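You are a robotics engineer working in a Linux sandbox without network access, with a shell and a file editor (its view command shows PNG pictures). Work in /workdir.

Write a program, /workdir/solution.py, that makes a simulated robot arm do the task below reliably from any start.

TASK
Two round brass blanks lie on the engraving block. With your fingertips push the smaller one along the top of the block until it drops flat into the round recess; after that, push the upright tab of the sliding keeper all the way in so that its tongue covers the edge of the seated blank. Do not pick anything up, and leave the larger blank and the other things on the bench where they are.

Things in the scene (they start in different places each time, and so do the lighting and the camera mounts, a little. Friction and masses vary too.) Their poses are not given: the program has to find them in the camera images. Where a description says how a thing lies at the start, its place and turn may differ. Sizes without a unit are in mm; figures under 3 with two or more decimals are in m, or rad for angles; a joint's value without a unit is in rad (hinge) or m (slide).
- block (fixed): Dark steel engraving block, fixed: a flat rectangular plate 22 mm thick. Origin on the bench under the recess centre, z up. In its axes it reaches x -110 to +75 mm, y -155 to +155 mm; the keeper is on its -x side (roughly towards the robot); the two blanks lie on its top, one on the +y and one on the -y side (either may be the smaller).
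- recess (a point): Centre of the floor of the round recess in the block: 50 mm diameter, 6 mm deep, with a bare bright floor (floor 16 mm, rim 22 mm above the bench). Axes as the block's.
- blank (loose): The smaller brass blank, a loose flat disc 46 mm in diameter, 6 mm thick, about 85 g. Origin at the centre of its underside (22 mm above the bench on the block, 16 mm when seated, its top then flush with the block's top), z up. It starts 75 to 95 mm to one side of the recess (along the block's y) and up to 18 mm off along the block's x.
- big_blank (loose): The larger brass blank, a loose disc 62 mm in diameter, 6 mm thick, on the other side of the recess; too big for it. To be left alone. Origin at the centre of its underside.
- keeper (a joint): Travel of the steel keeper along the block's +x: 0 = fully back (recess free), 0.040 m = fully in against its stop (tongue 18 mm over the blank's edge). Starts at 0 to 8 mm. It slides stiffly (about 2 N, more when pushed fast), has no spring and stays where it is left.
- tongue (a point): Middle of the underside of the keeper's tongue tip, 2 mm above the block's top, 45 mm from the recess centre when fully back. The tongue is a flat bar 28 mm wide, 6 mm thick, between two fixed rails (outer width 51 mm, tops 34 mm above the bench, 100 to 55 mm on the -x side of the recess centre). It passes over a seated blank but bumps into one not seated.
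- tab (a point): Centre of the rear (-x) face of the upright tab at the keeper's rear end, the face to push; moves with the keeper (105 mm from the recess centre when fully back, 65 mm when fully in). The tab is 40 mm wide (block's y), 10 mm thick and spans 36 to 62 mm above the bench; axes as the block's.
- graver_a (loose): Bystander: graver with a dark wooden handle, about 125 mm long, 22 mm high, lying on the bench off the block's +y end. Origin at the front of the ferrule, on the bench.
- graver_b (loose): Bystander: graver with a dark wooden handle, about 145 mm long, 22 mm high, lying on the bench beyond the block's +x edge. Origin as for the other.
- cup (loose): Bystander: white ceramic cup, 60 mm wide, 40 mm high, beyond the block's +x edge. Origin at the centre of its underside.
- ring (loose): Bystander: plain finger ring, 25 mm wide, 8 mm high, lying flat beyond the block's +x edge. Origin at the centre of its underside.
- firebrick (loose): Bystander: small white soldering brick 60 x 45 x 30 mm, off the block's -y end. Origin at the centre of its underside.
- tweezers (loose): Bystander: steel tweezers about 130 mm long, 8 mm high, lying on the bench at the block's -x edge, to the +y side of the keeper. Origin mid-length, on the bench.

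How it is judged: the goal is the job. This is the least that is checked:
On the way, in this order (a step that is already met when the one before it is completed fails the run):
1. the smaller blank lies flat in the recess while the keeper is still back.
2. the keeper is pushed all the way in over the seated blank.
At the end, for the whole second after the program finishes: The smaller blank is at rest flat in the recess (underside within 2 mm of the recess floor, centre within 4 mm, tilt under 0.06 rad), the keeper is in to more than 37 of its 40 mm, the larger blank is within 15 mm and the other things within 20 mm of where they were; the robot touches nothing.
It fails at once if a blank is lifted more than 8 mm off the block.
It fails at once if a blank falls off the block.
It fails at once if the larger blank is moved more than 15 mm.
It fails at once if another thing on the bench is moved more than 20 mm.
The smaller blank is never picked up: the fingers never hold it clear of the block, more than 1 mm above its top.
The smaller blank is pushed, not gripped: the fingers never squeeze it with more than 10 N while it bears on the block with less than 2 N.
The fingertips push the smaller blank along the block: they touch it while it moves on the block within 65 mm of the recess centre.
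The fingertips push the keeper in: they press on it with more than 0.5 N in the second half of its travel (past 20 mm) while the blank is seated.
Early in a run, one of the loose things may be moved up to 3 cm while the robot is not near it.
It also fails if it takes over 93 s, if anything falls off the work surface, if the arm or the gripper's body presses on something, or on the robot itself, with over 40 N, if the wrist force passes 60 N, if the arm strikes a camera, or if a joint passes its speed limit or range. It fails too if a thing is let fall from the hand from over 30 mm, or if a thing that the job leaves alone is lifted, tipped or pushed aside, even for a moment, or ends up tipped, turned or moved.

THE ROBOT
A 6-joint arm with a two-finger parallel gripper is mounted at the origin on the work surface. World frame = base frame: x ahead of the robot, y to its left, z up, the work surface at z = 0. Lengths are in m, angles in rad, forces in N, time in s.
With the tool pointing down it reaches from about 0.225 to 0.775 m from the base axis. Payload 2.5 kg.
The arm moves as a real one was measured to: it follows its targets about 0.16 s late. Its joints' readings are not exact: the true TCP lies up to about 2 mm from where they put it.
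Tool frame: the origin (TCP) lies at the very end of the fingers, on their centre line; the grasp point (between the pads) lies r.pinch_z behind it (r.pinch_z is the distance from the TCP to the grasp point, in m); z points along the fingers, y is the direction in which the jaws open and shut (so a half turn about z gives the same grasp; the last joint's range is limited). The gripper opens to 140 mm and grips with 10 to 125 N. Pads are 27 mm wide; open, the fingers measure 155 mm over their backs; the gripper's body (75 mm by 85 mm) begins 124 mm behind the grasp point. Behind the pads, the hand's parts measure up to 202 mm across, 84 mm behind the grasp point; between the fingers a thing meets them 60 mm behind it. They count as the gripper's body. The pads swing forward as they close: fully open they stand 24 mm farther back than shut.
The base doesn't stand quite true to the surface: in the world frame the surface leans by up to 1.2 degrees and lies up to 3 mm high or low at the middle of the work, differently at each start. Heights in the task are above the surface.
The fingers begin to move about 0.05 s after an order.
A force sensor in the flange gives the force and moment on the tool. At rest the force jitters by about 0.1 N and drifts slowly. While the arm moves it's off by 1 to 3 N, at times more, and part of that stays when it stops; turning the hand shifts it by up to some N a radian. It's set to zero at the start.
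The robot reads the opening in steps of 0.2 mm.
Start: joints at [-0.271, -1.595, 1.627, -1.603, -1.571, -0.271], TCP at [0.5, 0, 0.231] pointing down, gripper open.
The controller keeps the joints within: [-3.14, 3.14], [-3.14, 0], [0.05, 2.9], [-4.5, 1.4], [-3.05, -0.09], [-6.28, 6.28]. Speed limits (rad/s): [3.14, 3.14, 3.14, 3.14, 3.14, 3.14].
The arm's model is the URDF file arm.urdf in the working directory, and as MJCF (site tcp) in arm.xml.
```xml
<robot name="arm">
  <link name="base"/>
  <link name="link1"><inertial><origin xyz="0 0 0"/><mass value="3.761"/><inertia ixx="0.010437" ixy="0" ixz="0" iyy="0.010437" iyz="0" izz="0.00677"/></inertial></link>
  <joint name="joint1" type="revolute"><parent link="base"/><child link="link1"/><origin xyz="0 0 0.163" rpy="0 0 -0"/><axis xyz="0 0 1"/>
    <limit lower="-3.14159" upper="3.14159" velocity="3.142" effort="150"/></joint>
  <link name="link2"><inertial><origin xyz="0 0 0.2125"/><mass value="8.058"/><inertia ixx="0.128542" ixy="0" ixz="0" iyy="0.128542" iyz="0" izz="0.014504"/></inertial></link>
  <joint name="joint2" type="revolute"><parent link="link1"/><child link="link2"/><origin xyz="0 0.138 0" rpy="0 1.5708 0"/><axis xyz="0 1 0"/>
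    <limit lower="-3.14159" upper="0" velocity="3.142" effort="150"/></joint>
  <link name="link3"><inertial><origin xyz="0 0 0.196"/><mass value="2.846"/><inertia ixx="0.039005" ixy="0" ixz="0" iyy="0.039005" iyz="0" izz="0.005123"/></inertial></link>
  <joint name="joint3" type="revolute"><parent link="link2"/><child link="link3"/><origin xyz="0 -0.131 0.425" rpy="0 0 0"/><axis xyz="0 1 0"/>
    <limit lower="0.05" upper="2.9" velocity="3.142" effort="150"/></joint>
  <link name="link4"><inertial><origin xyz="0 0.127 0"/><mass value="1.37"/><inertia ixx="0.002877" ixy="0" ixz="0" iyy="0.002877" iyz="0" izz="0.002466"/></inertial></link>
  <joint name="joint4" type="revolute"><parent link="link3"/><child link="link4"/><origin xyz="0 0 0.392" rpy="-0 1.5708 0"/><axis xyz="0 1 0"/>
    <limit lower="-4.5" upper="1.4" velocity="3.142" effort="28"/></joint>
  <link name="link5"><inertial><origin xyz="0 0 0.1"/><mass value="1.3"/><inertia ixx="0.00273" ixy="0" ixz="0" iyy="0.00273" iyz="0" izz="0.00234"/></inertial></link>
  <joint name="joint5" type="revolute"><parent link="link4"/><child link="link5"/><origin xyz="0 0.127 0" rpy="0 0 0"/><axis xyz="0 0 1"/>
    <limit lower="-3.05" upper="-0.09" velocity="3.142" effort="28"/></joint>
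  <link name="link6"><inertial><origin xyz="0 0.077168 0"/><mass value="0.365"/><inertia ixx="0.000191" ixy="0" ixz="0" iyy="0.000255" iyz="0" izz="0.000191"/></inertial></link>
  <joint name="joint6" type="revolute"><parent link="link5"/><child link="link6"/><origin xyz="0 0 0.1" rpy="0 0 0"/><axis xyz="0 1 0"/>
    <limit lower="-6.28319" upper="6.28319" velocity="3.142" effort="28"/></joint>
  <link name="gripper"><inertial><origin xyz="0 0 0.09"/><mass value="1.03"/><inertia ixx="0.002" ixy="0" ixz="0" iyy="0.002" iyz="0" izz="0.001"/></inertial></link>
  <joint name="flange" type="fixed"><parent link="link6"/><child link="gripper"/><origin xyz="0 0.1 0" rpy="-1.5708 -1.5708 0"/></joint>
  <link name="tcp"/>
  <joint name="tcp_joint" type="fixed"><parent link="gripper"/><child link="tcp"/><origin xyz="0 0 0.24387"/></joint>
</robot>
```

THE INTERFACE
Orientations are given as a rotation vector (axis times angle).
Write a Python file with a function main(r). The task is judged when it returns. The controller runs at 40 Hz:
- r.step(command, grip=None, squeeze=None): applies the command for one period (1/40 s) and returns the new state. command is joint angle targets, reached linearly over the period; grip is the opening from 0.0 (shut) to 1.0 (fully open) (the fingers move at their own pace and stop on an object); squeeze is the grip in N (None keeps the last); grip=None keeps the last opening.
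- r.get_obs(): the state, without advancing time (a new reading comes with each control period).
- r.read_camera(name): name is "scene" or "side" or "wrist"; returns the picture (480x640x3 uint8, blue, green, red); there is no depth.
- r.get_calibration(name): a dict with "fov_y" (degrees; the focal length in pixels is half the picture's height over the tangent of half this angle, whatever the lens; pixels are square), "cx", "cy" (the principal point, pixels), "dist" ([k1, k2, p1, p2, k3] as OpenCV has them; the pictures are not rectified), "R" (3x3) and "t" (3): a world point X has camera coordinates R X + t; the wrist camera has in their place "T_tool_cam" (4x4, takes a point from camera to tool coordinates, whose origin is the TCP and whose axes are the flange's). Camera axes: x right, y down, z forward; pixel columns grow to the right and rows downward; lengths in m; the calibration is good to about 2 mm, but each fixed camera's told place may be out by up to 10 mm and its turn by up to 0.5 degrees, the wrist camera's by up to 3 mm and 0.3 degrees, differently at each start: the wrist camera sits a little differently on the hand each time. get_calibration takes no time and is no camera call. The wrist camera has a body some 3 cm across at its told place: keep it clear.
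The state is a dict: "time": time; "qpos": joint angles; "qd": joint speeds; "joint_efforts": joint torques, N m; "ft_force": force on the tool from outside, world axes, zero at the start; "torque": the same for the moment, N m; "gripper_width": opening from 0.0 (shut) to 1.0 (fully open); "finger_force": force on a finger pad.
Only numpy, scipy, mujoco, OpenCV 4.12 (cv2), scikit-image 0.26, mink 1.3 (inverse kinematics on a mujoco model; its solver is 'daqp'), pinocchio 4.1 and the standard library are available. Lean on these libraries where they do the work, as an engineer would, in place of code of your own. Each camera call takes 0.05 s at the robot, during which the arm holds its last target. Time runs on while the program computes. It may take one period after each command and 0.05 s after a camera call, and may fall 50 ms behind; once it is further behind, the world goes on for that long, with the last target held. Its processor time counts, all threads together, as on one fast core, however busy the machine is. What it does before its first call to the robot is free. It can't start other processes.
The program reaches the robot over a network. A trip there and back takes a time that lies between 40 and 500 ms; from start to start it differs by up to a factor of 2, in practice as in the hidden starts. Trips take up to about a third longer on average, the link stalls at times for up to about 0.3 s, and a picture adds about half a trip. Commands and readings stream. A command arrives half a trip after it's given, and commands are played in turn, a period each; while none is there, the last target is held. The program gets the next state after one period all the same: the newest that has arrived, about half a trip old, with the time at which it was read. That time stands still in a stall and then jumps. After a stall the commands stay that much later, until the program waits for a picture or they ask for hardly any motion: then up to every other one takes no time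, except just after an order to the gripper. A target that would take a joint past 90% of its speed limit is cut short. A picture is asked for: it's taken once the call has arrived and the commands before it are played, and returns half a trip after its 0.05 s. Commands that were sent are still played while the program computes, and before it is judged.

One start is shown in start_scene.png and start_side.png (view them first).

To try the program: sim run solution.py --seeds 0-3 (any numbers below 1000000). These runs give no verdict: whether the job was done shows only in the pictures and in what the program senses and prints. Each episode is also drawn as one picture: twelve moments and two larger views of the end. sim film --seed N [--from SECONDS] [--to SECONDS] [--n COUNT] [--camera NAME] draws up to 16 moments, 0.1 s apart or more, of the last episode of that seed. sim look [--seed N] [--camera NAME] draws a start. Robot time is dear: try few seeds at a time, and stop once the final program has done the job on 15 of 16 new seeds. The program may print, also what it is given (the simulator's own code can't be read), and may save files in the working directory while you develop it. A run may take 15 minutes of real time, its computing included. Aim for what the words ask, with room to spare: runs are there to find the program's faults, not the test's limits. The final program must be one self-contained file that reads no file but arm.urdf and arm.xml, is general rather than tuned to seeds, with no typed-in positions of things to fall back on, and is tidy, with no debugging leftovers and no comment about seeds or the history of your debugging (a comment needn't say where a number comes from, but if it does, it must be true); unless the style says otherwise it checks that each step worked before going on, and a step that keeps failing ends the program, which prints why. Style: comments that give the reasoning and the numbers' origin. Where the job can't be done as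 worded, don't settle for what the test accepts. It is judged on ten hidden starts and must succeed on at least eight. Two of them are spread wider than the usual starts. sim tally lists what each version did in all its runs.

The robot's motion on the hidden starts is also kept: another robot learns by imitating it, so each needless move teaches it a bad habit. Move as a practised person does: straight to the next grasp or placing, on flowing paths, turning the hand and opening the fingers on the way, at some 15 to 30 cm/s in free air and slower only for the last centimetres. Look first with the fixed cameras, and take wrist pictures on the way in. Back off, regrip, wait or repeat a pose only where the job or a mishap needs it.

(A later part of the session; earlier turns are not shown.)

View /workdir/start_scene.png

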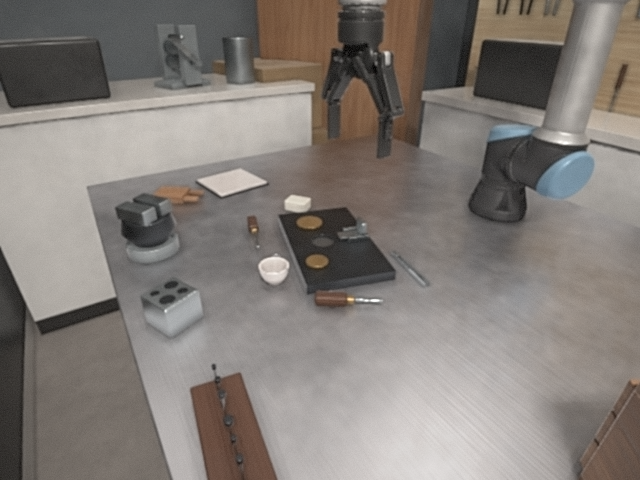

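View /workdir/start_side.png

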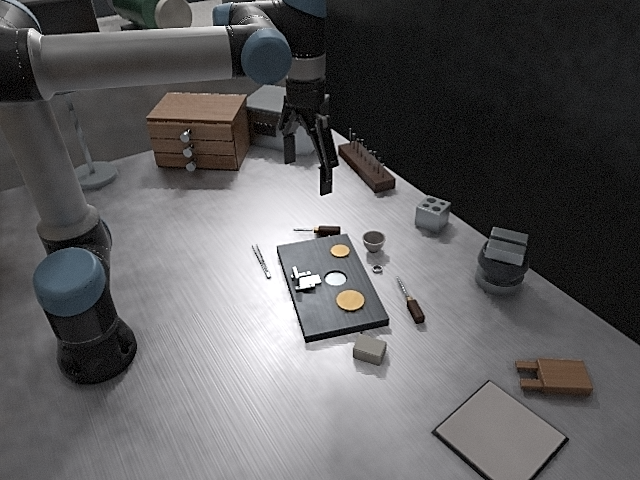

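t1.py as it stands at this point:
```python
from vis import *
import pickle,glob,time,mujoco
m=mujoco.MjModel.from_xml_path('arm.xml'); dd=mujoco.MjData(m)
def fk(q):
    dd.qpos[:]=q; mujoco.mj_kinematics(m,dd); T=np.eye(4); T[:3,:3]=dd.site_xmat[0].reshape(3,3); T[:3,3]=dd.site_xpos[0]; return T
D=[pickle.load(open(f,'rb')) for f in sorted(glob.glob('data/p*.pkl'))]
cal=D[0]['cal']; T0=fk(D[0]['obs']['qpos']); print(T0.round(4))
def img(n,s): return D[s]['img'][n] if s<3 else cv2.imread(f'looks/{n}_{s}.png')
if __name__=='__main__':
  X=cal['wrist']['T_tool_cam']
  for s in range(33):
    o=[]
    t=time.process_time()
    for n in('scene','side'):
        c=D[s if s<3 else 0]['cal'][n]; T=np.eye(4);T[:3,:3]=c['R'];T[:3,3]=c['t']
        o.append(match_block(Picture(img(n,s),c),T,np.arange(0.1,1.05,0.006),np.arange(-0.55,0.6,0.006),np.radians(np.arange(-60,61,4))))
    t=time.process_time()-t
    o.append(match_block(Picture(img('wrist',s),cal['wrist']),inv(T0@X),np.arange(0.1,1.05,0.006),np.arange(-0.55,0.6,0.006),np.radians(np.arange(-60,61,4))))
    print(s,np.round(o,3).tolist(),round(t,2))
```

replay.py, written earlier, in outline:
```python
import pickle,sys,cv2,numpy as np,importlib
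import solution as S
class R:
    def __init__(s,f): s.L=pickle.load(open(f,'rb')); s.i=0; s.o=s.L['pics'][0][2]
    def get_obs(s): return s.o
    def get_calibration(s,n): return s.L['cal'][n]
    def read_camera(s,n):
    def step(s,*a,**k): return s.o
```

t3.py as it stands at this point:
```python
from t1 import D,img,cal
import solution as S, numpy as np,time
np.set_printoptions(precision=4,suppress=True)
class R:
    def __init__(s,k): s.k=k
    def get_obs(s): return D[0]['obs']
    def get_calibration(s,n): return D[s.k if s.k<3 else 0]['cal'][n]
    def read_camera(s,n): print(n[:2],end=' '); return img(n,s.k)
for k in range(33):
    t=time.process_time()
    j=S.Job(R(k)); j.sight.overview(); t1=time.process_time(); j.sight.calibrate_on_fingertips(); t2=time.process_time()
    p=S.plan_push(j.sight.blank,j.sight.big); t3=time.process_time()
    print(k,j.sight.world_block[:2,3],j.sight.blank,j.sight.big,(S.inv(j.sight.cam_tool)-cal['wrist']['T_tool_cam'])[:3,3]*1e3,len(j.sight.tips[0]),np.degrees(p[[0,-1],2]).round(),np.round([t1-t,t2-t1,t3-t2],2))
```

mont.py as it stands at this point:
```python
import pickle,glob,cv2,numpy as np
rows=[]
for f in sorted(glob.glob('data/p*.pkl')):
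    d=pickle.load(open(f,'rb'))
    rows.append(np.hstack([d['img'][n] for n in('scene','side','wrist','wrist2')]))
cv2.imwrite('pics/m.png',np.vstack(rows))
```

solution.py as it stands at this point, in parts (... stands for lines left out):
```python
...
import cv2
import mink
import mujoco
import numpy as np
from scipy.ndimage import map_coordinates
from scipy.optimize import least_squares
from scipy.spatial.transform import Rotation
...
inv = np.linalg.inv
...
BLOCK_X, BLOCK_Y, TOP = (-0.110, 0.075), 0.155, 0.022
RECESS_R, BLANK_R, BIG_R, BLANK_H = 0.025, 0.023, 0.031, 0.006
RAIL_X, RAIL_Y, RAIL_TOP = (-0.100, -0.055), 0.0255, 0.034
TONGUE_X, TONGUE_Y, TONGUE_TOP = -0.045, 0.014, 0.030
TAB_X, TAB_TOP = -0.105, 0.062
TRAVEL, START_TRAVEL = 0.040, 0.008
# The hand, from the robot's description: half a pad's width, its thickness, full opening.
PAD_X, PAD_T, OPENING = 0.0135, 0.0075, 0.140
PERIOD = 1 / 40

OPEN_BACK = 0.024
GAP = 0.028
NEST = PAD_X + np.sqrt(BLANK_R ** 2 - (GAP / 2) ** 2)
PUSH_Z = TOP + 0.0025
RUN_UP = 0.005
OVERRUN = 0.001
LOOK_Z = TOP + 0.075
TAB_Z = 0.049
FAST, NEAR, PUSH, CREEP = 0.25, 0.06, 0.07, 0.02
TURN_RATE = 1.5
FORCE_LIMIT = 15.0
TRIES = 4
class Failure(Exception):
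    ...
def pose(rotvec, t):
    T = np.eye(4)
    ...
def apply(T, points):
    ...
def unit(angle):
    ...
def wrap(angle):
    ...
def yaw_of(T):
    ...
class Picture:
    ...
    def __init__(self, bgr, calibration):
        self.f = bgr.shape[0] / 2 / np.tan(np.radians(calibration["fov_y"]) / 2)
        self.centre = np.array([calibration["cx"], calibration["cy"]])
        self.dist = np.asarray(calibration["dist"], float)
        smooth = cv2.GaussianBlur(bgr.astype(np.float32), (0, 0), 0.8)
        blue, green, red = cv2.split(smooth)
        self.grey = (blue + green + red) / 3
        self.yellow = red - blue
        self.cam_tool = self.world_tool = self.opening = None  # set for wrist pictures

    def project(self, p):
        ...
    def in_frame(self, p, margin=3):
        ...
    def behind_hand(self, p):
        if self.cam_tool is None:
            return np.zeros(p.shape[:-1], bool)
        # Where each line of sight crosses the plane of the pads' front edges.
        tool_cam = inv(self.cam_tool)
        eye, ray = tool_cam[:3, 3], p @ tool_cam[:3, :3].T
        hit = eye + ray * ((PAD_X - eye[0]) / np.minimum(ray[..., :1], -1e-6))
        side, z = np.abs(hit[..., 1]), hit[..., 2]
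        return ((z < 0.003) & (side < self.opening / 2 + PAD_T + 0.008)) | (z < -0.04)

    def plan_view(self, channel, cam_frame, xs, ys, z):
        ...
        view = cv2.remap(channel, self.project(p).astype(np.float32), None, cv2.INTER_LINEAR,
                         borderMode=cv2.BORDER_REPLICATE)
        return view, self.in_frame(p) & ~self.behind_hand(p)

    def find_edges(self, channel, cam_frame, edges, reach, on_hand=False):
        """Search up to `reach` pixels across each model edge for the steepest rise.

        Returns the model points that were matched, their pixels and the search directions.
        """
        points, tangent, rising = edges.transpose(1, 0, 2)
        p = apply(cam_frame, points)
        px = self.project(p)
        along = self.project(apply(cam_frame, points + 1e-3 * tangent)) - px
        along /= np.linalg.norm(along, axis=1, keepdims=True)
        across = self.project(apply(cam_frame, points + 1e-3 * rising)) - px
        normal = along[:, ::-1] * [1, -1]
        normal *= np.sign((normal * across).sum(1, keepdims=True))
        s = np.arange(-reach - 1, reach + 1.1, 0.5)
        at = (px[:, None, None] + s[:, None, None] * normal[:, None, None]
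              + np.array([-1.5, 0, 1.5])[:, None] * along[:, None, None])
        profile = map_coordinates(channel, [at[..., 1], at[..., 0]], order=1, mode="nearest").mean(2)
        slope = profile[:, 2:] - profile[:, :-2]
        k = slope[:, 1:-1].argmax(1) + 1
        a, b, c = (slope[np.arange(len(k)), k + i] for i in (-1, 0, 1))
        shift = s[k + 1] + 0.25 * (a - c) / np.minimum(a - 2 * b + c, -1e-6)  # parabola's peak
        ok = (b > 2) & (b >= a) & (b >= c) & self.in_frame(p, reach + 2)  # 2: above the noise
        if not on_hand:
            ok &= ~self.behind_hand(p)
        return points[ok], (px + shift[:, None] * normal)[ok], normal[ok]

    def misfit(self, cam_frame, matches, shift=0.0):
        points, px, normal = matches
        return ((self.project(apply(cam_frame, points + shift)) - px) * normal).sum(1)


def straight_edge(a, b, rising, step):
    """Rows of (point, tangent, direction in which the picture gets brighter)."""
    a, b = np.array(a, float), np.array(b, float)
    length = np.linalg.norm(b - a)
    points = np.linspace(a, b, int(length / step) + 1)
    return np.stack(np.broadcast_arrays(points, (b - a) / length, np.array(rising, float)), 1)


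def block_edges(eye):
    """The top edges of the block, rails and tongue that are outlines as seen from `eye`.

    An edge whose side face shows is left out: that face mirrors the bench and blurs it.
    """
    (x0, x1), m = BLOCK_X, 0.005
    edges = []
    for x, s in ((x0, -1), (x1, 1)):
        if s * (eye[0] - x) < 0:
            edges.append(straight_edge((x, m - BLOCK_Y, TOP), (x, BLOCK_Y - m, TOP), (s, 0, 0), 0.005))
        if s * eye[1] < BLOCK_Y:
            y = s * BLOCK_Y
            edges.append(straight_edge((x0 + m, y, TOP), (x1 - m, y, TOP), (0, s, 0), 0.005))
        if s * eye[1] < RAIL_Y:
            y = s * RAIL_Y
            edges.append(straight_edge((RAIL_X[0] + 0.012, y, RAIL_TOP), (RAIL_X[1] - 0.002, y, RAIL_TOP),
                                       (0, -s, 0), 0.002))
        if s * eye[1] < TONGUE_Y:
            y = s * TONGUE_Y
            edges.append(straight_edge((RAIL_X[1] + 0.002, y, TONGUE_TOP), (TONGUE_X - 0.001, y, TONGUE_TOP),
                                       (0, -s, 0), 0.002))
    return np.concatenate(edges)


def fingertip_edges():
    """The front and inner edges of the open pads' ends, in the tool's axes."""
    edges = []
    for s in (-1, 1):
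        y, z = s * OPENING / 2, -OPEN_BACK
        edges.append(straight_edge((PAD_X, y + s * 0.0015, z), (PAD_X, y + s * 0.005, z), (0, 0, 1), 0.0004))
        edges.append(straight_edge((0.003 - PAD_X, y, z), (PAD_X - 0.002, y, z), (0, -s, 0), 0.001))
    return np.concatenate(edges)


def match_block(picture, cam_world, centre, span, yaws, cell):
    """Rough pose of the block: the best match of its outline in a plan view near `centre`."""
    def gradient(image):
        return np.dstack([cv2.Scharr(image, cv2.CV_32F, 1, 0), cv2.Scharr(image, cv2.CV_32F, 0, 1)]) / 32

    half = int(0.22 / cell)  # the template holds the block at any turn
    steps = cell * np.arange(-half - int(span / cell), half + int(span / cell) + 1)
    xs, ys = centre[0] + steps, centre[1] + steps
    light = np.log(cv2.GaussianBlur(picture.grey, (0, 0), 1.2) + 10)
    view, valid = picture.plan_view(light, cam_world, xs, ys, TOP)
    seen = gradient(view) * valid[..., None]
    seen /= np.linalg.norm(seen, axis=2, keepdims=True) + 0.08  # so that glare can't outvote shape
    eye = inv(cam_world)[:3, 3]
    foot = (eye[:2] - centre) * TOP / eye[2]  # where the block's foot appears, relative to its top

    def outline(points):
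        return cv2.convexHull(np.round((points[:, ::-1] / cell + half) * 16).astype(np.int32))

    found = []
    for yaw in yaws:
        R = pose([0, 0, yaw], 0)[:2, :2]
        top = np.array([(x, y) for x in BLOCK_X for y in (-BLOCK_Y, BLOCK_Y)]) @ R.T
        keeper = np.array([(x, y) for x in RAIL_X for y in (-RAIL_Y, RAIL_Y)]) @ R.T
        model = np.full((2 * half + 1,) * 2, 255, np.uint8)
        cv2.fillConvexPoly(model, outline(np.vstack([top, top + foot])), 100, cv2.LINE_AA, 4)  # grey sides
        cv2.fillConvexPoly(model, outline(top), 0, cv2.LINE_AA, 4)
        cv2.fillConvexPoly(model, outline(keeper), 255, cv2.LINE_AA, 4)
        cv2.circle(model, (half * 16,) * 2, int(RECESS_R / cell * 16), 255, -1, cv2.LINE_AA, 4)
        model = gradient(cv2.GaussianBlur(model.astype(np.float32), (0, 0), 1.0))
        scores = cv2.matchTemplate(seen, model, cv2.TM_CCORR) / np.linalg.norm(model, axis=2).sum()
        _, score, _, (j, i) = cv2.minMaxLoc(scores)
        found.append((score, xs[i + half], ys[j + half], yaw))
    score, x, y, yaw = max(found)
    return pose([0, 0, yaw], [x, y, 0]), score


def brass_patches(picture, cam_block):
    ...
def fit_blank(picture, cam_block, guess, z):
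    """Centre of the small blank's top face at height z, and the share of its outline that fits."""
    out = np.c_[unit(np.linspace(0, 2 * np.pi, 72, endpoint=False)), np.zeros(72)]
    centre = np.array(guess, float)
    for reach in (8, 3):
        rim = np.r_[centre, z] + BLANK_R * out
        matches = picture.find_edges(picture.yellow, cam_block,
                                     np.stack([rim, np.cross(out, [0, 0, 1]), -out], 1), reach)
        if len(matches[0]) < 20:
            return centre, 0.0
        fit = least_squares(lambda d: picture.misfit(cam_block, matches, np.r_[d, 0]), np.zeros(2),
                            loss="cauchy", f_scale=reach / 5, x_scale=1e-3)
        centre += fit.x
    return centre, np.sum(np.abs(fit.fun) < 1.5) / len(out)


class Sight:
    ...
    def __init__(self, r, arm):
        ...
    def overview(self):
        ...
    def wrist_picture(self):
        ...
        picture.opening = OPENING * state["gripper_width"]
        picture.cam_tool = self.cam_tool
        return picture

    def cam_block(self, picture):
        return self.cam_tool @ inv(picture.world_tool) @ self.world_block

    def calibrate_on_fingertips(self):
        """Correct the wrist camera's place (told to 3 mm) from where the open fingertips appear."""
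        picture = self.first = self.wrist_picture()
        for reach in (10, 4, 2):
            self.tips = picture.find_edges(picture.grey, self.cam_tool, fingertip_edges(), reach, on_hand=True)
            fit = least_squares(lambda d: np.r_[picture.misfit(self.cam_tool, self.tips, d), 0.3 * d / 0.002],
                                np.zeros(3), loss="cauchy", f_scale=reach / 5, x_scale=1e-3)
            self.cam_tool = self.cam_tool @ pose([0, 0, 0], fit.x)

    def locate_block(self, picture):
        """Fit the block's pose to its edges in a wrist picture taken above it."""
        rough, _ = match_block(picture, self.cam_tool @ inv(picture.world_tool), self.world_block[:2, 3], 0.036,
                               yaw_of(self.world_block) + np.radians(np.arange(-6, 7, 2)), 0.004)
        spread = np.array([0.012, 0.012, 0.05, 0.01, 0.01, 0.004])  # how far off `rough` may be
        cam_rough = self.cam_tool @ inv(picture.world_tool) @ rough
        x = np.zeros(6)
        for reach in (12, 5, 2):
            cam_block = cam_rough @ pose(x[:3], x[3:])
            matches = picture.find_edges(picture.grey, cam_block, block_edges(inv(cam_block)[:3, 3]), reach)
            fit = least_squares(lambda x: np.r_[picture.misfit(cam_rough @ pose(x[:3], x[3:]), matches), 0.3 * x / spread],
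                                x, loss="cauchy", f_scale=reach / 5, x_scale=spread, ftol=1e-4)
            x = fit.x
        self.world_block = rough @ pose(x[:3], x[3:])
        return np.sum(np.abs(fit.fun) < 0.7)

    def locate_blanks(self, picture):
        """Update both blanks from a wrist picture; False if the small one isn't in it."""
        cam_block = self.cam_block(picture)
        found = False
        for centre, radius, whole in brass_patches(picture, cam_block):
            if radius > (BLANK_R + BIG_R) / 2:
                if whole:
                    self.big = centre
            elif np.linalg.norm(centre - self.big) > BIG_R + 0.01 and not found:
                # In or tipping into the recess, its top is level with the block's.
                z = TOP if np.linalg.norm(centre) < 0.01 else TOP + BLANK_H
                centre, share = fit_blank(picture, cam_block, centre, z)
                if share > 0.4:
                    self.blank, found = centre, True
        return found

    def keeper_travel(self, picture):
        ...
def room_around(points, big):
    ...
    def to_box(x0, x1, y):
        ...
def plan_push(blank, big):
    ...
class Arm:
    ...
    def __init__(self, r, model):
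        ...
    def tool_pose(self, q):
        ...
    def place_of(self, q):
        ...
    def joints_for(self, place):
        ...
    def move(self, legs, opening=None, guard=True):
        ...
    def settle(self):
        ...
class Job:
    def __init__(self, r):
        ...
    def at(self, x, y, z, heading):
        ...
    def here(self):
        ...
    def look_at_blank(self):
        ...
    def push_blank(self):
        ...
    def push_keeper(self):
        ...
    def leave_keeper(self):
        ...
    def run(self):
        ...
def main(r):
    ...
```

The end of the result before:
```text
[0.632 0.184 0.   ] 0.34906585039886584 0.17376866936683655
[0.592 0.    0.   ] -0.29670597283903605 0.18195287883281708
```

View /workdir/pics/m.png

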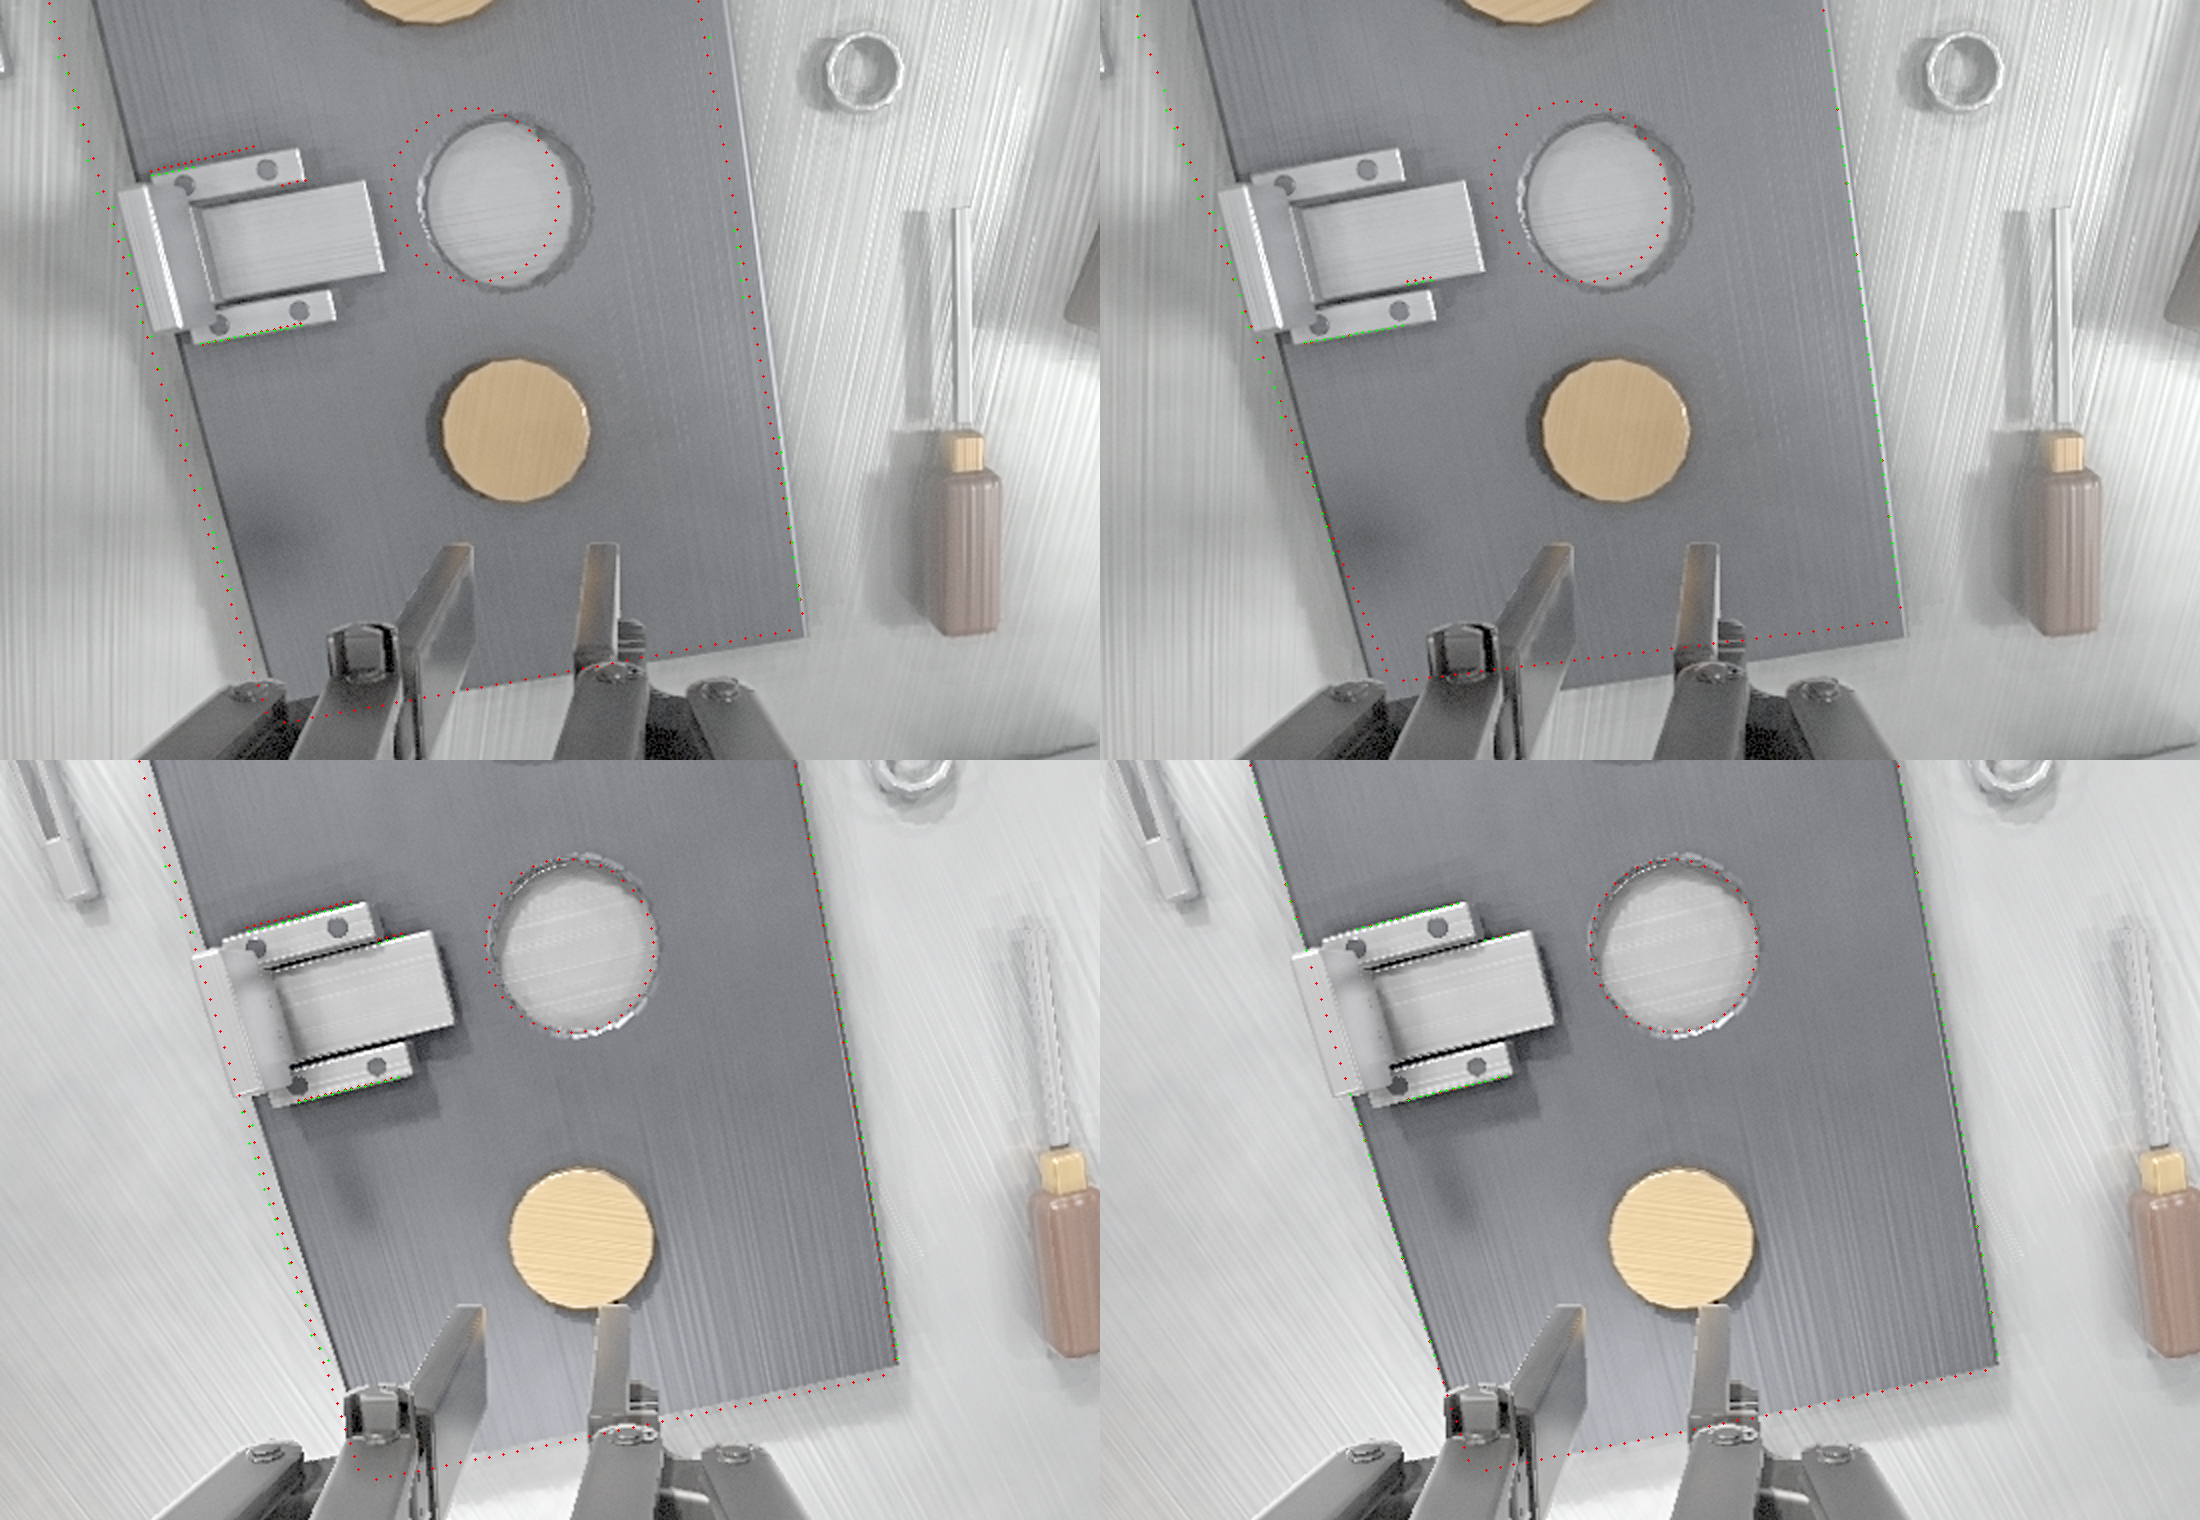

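```bash
cd /workdir; cat > t5.py <<'EOF'
from t1 import D,img,cal,T0
import solution as S, numpy as np, cv2
from scipy.optimize import least_squares
X=cal['wrist']['T_tool_cam']
rows=[]
for k in (0,2,6,9,10,14,16,17,20,24,26,27,31,8,12):
    im=img('wrist',k); p=S.Picture(im,cal['wrist']); cw=S.inv(T0@X)
    B,_=S.match_block(p,cw,np.array([.55,0]),.25,np.radians(np.arange(-30,31,2)),.004)
    x=np.zeros(6); sp=np.array([0.012,0.012,0.05,0.01,0.01,0.004])
    for reach in(12,5,2):
        T=cw@B@S.pose(x[:3],x[3:]); m=p.find_edges(p.grey,T,S.block_edges(S.inv(T)[:3,3]),reach)
        x=least_squares(lambda x:np.r_[p.misfit(cw@B@S.pose(x[:3],x[3:]),m),0.3*x/sp],x,loss='cauchy',f_scale=reach/5,x_scale=sp).x
    T=cw@B@S.pose(x[:3],x[3:]); g=im.astype(np.float32).mean(2)
    s=np.arange(-0.005,0.0051,0.0001); tiles=[]
    for e in range(4):
        if e<2: v,ok=p.plan_view(g,T,S.BLOCK_X[e]+s*(2*e-1),np.r_[np.arange(-.14,-.04,.001),np.arange(.04,.14,.001)],S.TOP)
        else: v,ok=[a.T for a in p.plan_view(g,T,np.arange(-.1,.065,.001),(2*e-5)*(S.BLOCK_Y+s),S.TOP)]
        ok=ok.all(0); t=np.full((110,404,3),255,np.uint8)
        if ok.sum()>20:
            pr=np.median(v[:,ok],1); pr=(pr-pr.min())/np.ptp(pr)
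            for i in range(0,101,10): cv2.line(t,(4*i,0),(4*i,110),(0,0,255) if i==50 else (220,220,220))
            cv2.polylines(t,[np.c_[np.arange(101)*4,105-pr*100].astype(np.int32)],False,(0,0,0),1,cv2.LINE_AA)
        cv2.putText(t,f'{k} e{e}',(3,14),0,.5,(255,0,0)); tiles.append(t)
    rows.append(np.hstack(tiles))
cv2.imwrite('pics/m.png',np.vstack(rows))
EOF
python3 t5.py >/dev/null
```

View /workdir/pics/m.png

```text
Traceback (most recent call last):
  File "/workdir/t5.py", line 22, in <module>
    cv2.polylines(t,[np.c_[np.arange(101)*4,105-pr*100].astype(np.int32)],False,(0,0,0),1,cv2.LINE_AA)
                     ~~~~~^^^^^^^^^^^^^^^^^^^^^^^^^^^^^
ValueError: all the input array dimensions except for the concatenation axis must match exactly, but along dimension 0, the array at index 0 has size 101 and the array at index 1 has size 102
```

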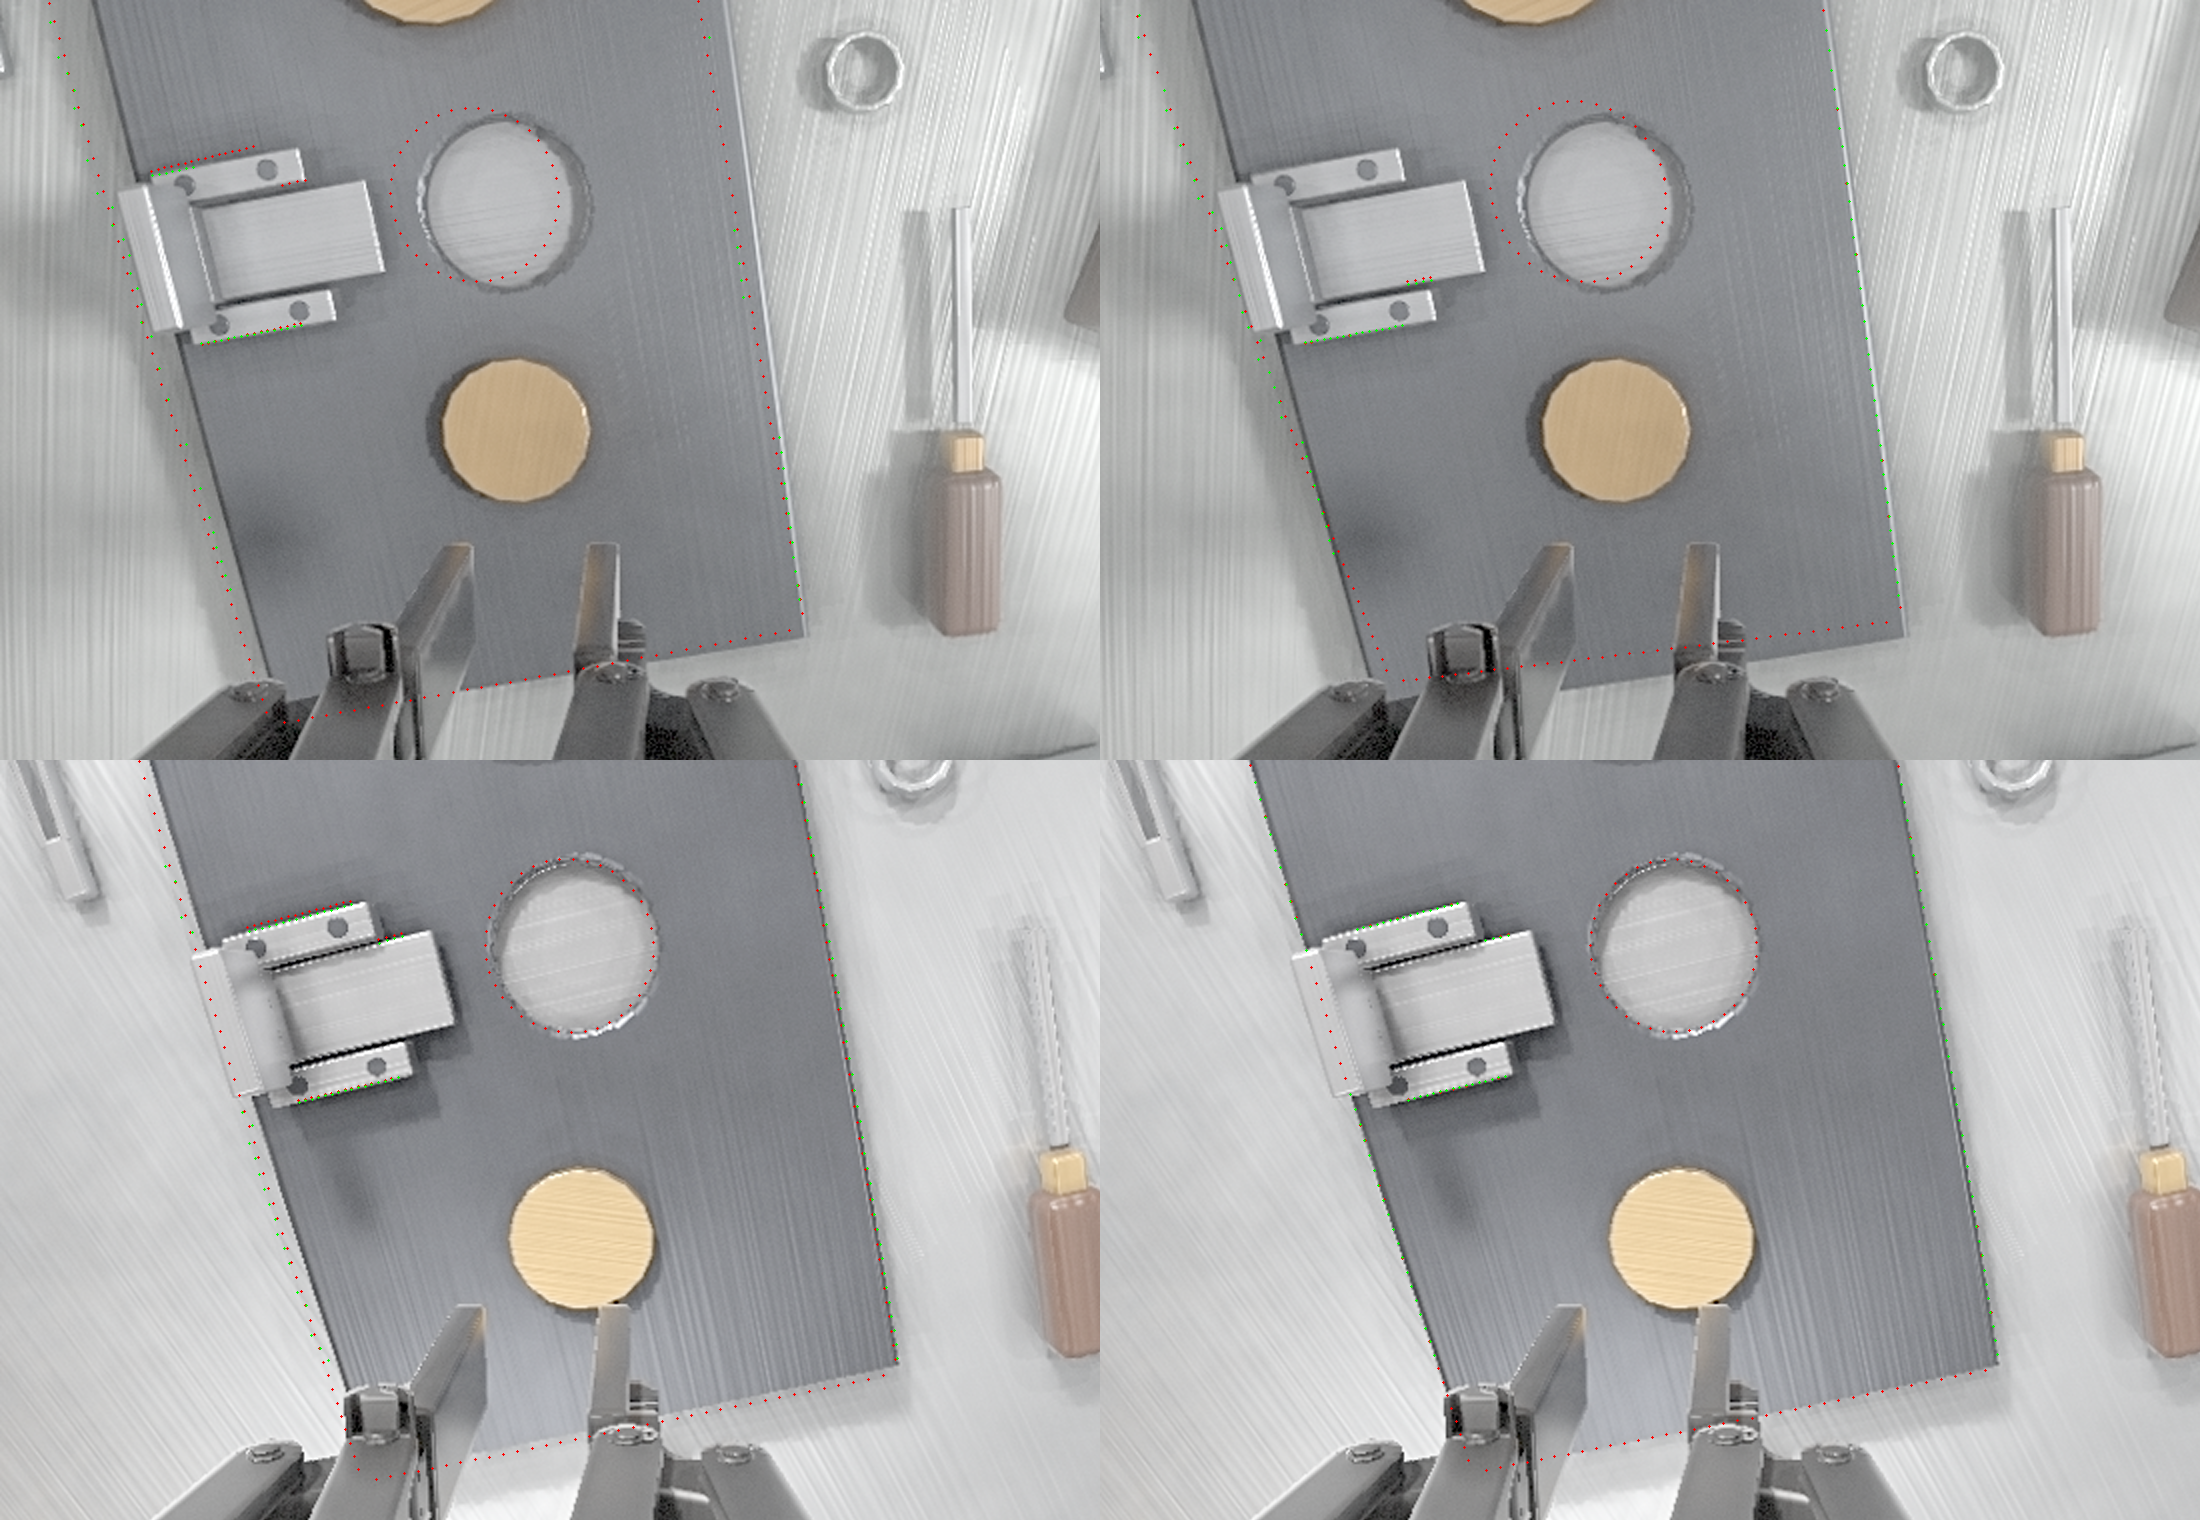

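```bash
cd /workdir; sed -i 's/s=np.arange(-0.005,0.0051,0.0001)/s=np.linspace(-.005,.005,101)/' t5.py; python3 t5.py >/dev/null
```

View /workdir/pics/m.png

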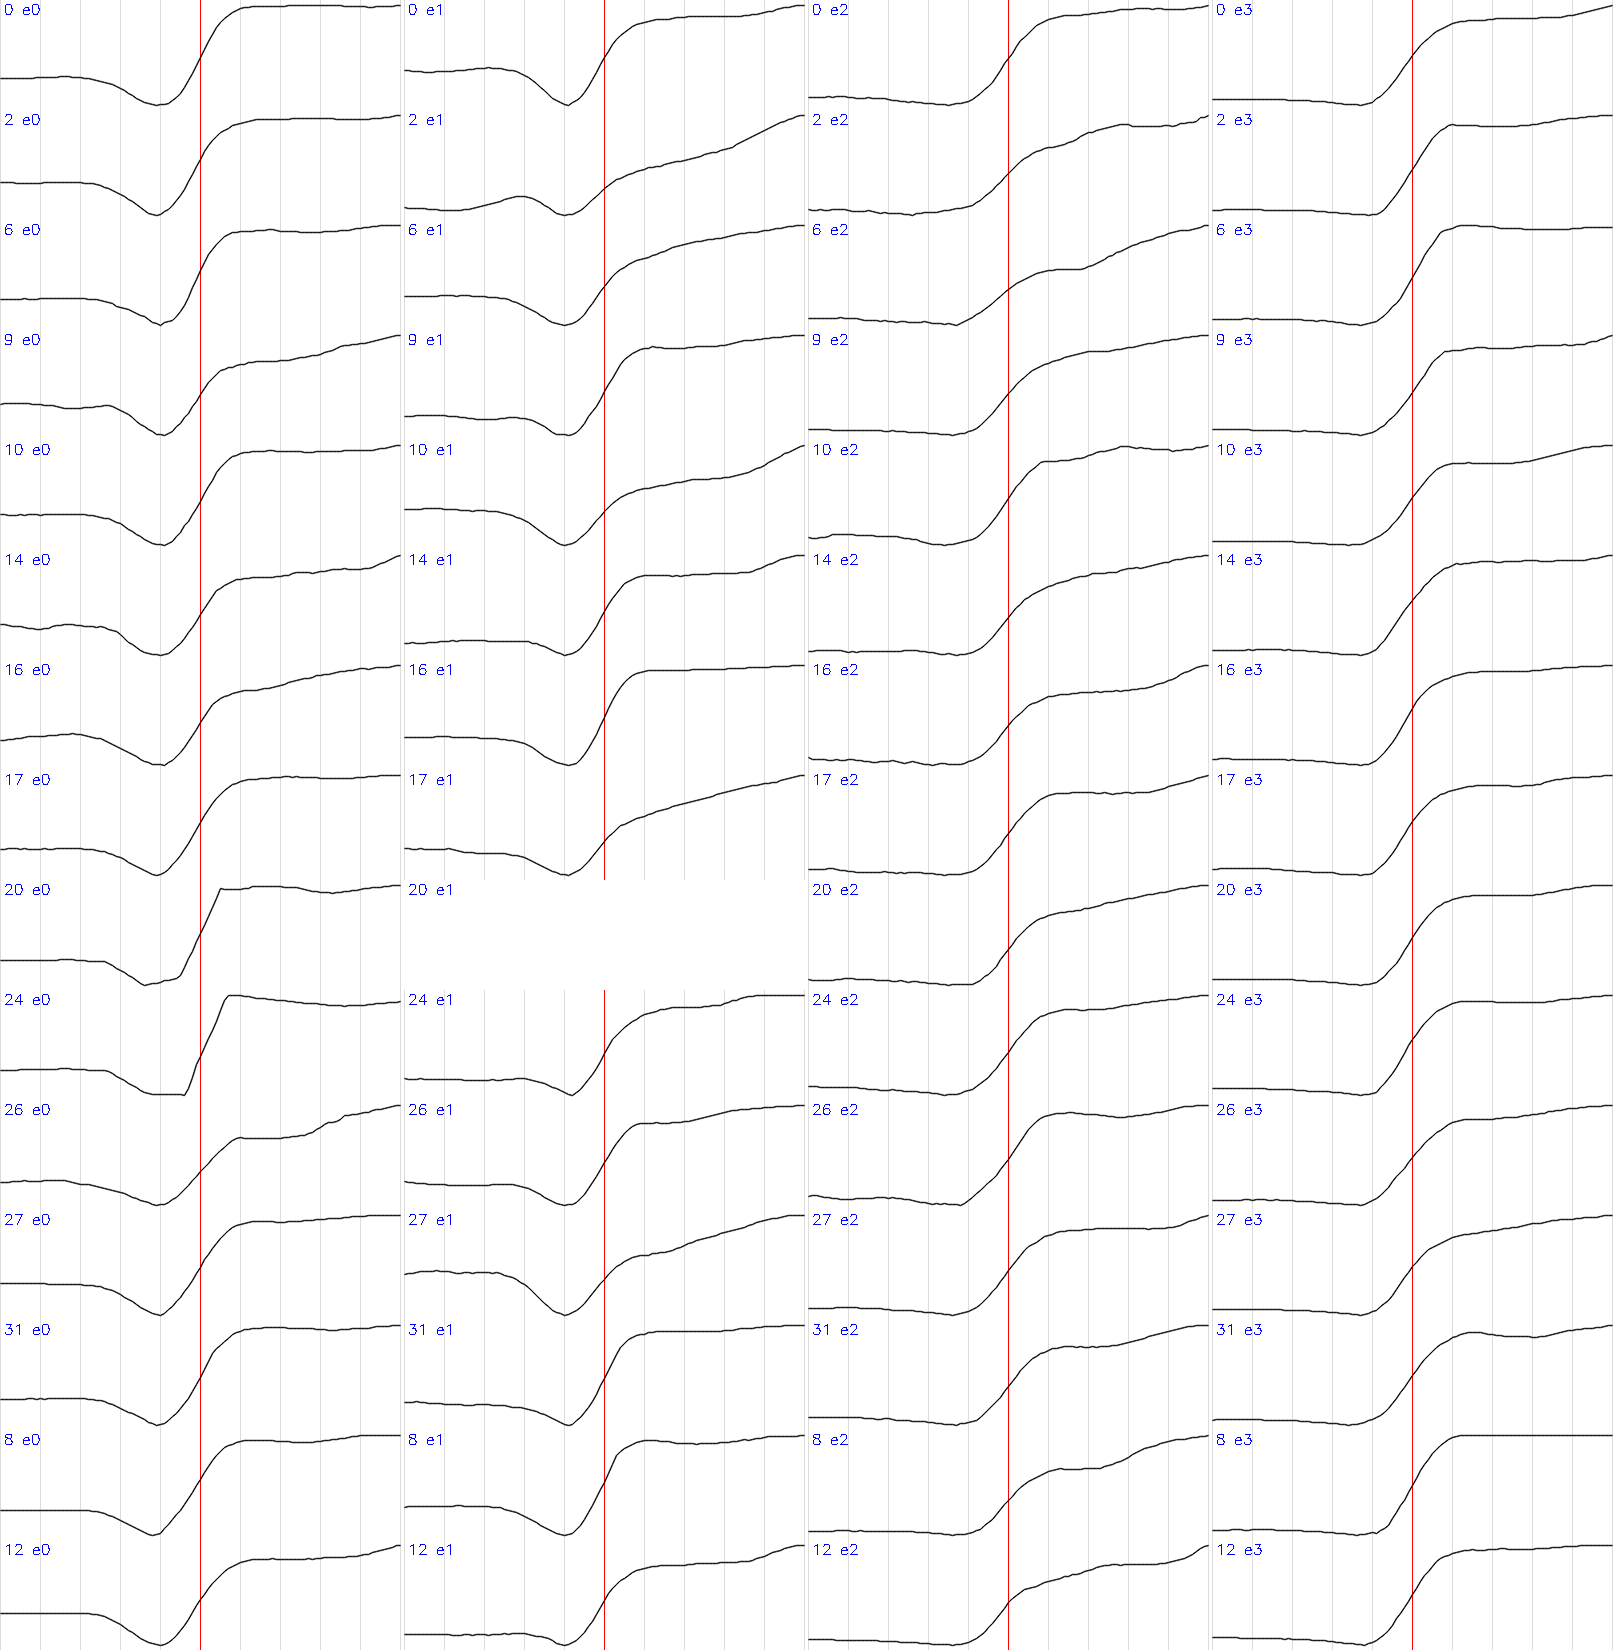

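```bash
cd /workdir; python3 - <<'EOF'
s=open('solution.py').read()
def rep(a,b):
    global s
    assert s.count(a)==1,a
    s=s.replace(a,b)
def between(a,b,new):
    global s
    i=s.index(a); j=s.index(b,i); s=s[:i]+new+s[j:]
rep("OPEN_BACK = 0.024\n","TIP = np.array([0.0135, 0.0706, -0.024])\nBEVEL = 0.001\n")
rep("""        self.yellow = red - blue
""","""        self.light = np.log(self.grey + 10) * 100  # per cent: the same in shade and in glare
        self.yellow = red - blue
""")
rep("""        side, z = np.abs(hit[..., 1]), hit[..., 2]
        return ((z < 0.003) & (side < self.opening / 2 + PAD_T + 0.008)) | (z < -0.04)
""","""        side, back = np.abs(hit[..., 1]), -hit[..., 2]
        flare = 0.6 * np.maximum(back - 0.02, 0)  # the linkage widens behind the pads
        tip = -TIP[2] * (self.opening / OPENING) ** 2
        return (back > tip - 0.003) & (side < self.opening / 2 + PAD_T + 0.005 + flare)
""")
rep("""        Returns the model points that were matched, their pixels and the search directions.
""","""        Returns the rows of `edges` that were matched, their pixels and the search directions.
""")
rep("return points[ok], (px","return edges[ok], (px")
rep("""        points, px, normal = matches
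        return ((self.project(apply(cam_frame, points + shift)) - px) * normal).sum(1)
""","""        edges, px, normal = matches
        return ((self.project(apply(cam_frame, edges[:, 0] + shift)) - px) * normal).sum(1)


def robust_fit(misfit, start, spread, reach):
    \"\"\"Least squares that ignores stray matches, with a prior: zero, give or take `spread`.\"\"\"
    def residuals(x):
        # Cauchy loss, written out because least_squares' own would weaken the prior too.
        e = misfit(x) / (reach / 5)
        return np.r_[np.sign(e) * np.sqrt(np.log1p(e * e)), x / spread]

    return least_squares(residuals, start, x_scale=spread, method="lm", ftol=1e-3).x
""")
between("def block_edges","def match_block",'''def block_edges(eye):
    """The top edges of the block, rails and tongue that are outlines as seen from `eye`.

    An edge whose side face shows is left out: that face mirrors the bench and blurs it.
    """
    (x0, x1), m = BLOCK_X, 0.005
    edges = []
    for x, s in ((x0, -1), (x1, 1)):
        if s * (eye[0] - x) < 0:
            z = TOP - BEVEL
            edges.append(straight_edge((x, m - BLOCK_Y, z), (x, BLOCK_Y - m, z), (s, 0, 0), 0.005))
        for y, xa, xb, z, rising, step in ((BLOCK_Y, x0 + m, x1 - m, TOP, s, 0.004),
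                                           (RAIL_Y, RAIL_X[0] + 0.015, RAIL_X[1] - 0.002, RAIL_TOP, -s, 0.002),
                                           (TONGUE_Y, RAIL_X[1] + 0.002, TONGUE_X - 0.001, TONGUE_TOP, -s, 0.002)):
            if s * eye[1] < y:
                edges.append(straight_edge((xa, s * y, z), (xb, s * y, z), (0, rising, 0), step))
    return np.concatenate(edges)


def fingertip_edges():
    """The front and inner edges of the open pads' ends, in the tool's axes."""
    edges = []
    for s in (-1, 1):
        x, y, z = TIP * [1, s, 1]
        edges.append(straight_edge((x, y + s * 0.001, z), (x, y + s * 0.0045, z), (0, 0, 1), 0.0004))
        edges.append(straight_edge((0.003 - x, y, z), (x - 0.002, y, z), (0, -s, 0), 0.001))
    return np.concatenate(edges)


''')
rep("""    light = np.log(cv2.GaussianBlur(picture.grey, (0, 0), 1.2) + 10)
    view, valid = picture.plan_view(light, cam_world, xs, ys, TOP)
""","""    view, valid = picture.plan_view(cv2.GaussianBlur(picture.light, (0, 0), 1.2), cam_world, xs, ys, TOP)
""")
rep("keepdims=True) + 0.08  #","keepdims=True) + 20  #")
rep("""        fit = least_squares(lambda d: picture.misfit(cam_block, matches, np.r_[d, 0]), np.zeros(2),
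                            loss="cauchy", f_scale=reach / 5, x_scale=1e-3)
        centre += fit.x
    return centre, np.sum(np.abs(fit.fun) < 1.5) / len(out)
""","""        shift = robust_fit(lambda d: picture.misfit(cam_block, matches, np.r_[d, 0]),
                           np.zeros(2), np.full(2, 0.01), reach)
        centre += shift
    return centre, np.sum(np.abs(picture.misfit(cam_block, matches, np.r_[shift, 0])) < 1.5) / len(out)
""")
between("    def calibrate_on_fingertips","    def locate_blanks",'''    def calibrate_on_fingertips(self):
        """Correct the wrist camera's place (told to 3 mm) from where the open fingertips appear."""
        picture = self.first = self.wrist_picture()
        shift = np.zeros(3)
        for reach in (10, 4, 2):
            tips = picture.find_edges(picture.grey, self.cam_tool, fingertip_edges(), reach, on_hand=True)
            shift = robust_fit(lambda d: picture.misfit(self.cam_tool, tips, d), np.zeros(3), np.full(3, 0.003), reach)
            self.cam_tool = self.cam_tool @ pose([0, 0, 0], shift)
        self.tips = tips

    def match_near(self, picture):
        self.world_block, _ = match_block(picture, self.cam_tool @ inv(picture.world_tool), self.world_block[:2, 3], 0.04,
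                                          yaw_of(self.world_block) + np.radians(np.arange(-6, 7, 1.5)), 0.004)

    def locate_block(self, picture):
        """Fit the block's pose to its edges in a wrist picture taken above it."""
        self.match_near(picture)
        rough, cam_rough = self.world_block, self.cam_block(picture)
        spread = np.array([0.012, 0.012, 0.03, 0.006, 0.006, 0.004])  # how far off `rough` may be
        x = np.zeros(6)
        for reach, channel in ((18, picture.light), (6, picture.light), (2, picture.grey)):
            cam_block = cam_rough @ pose(x[:3], x[3:])
            matches = picture.find_edges(channel, cam_block, block_edges(inv(cam_block)[:3, 3]), reach)
            x = robust_fit(lambda x: picture.misfit(cam_rough @ pose(x[:3], x[3:]), matches), x, spread, reach)
        self.world_block = rough @ pose(x[:3], x[3:])
        return np.sum(np.abs(picture.misfit(self.cam_block(picture), matches)) < 0.7)

''')
open('solution.py','w').write(s)
EOF
cat > t6.py <<'EOF'
from replay import *
import glob
from scipy.spatial.transform import Rotation
for f in sorted(glob.glob('data/touch*')):
    r=R(f); j=S.Job(r); s=j.sight; s.overview(); s.calibrate_on_fingertips(); p=s.wrist_picture()
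    n=s.locate_block(p); print(f,n,s.world_block[:3,3],Rotation.from_matrix(s.world_block[:3,:3]).as_euler('xyz'),s.locate_blanks(p),s.blank)
EOF
python3 t6.py; python3 t3.py | awk -F'[][]' 'NR>4{print $8}' | python3 -c "
import sys,numpy as np
a=np.loadtxt(sys.stdin);print(a.shape,a.mean(0),a.std(0),a.min(0),a.max(0))"
```

```text
data/touch_45193.pkl 92 [ 0.6392  0.1826 -0.0049] [0.0008 0.0045 0.3095] True [-0.0073 -0.0683]
data/touch_46165.pkl 98 [ 0.5723 -0.0791 -0.0001] [ 0.0065 -0.0011 -0.3439] True [-0.0734 -0.1152]
data/touch_47959.pkl 113 [ 0.594   0.     -0.0019] [ 0.0103  0.0049 -0.2933] True [-0.0189 -0.0876]
(33, 3) [0.97523939 0.4829697  0.15419697] [1.27144822 1.27436443 1.31228642] [-1.5521 -2.1991 -2.5885] [3.1759 3.1989 2.3113]
```

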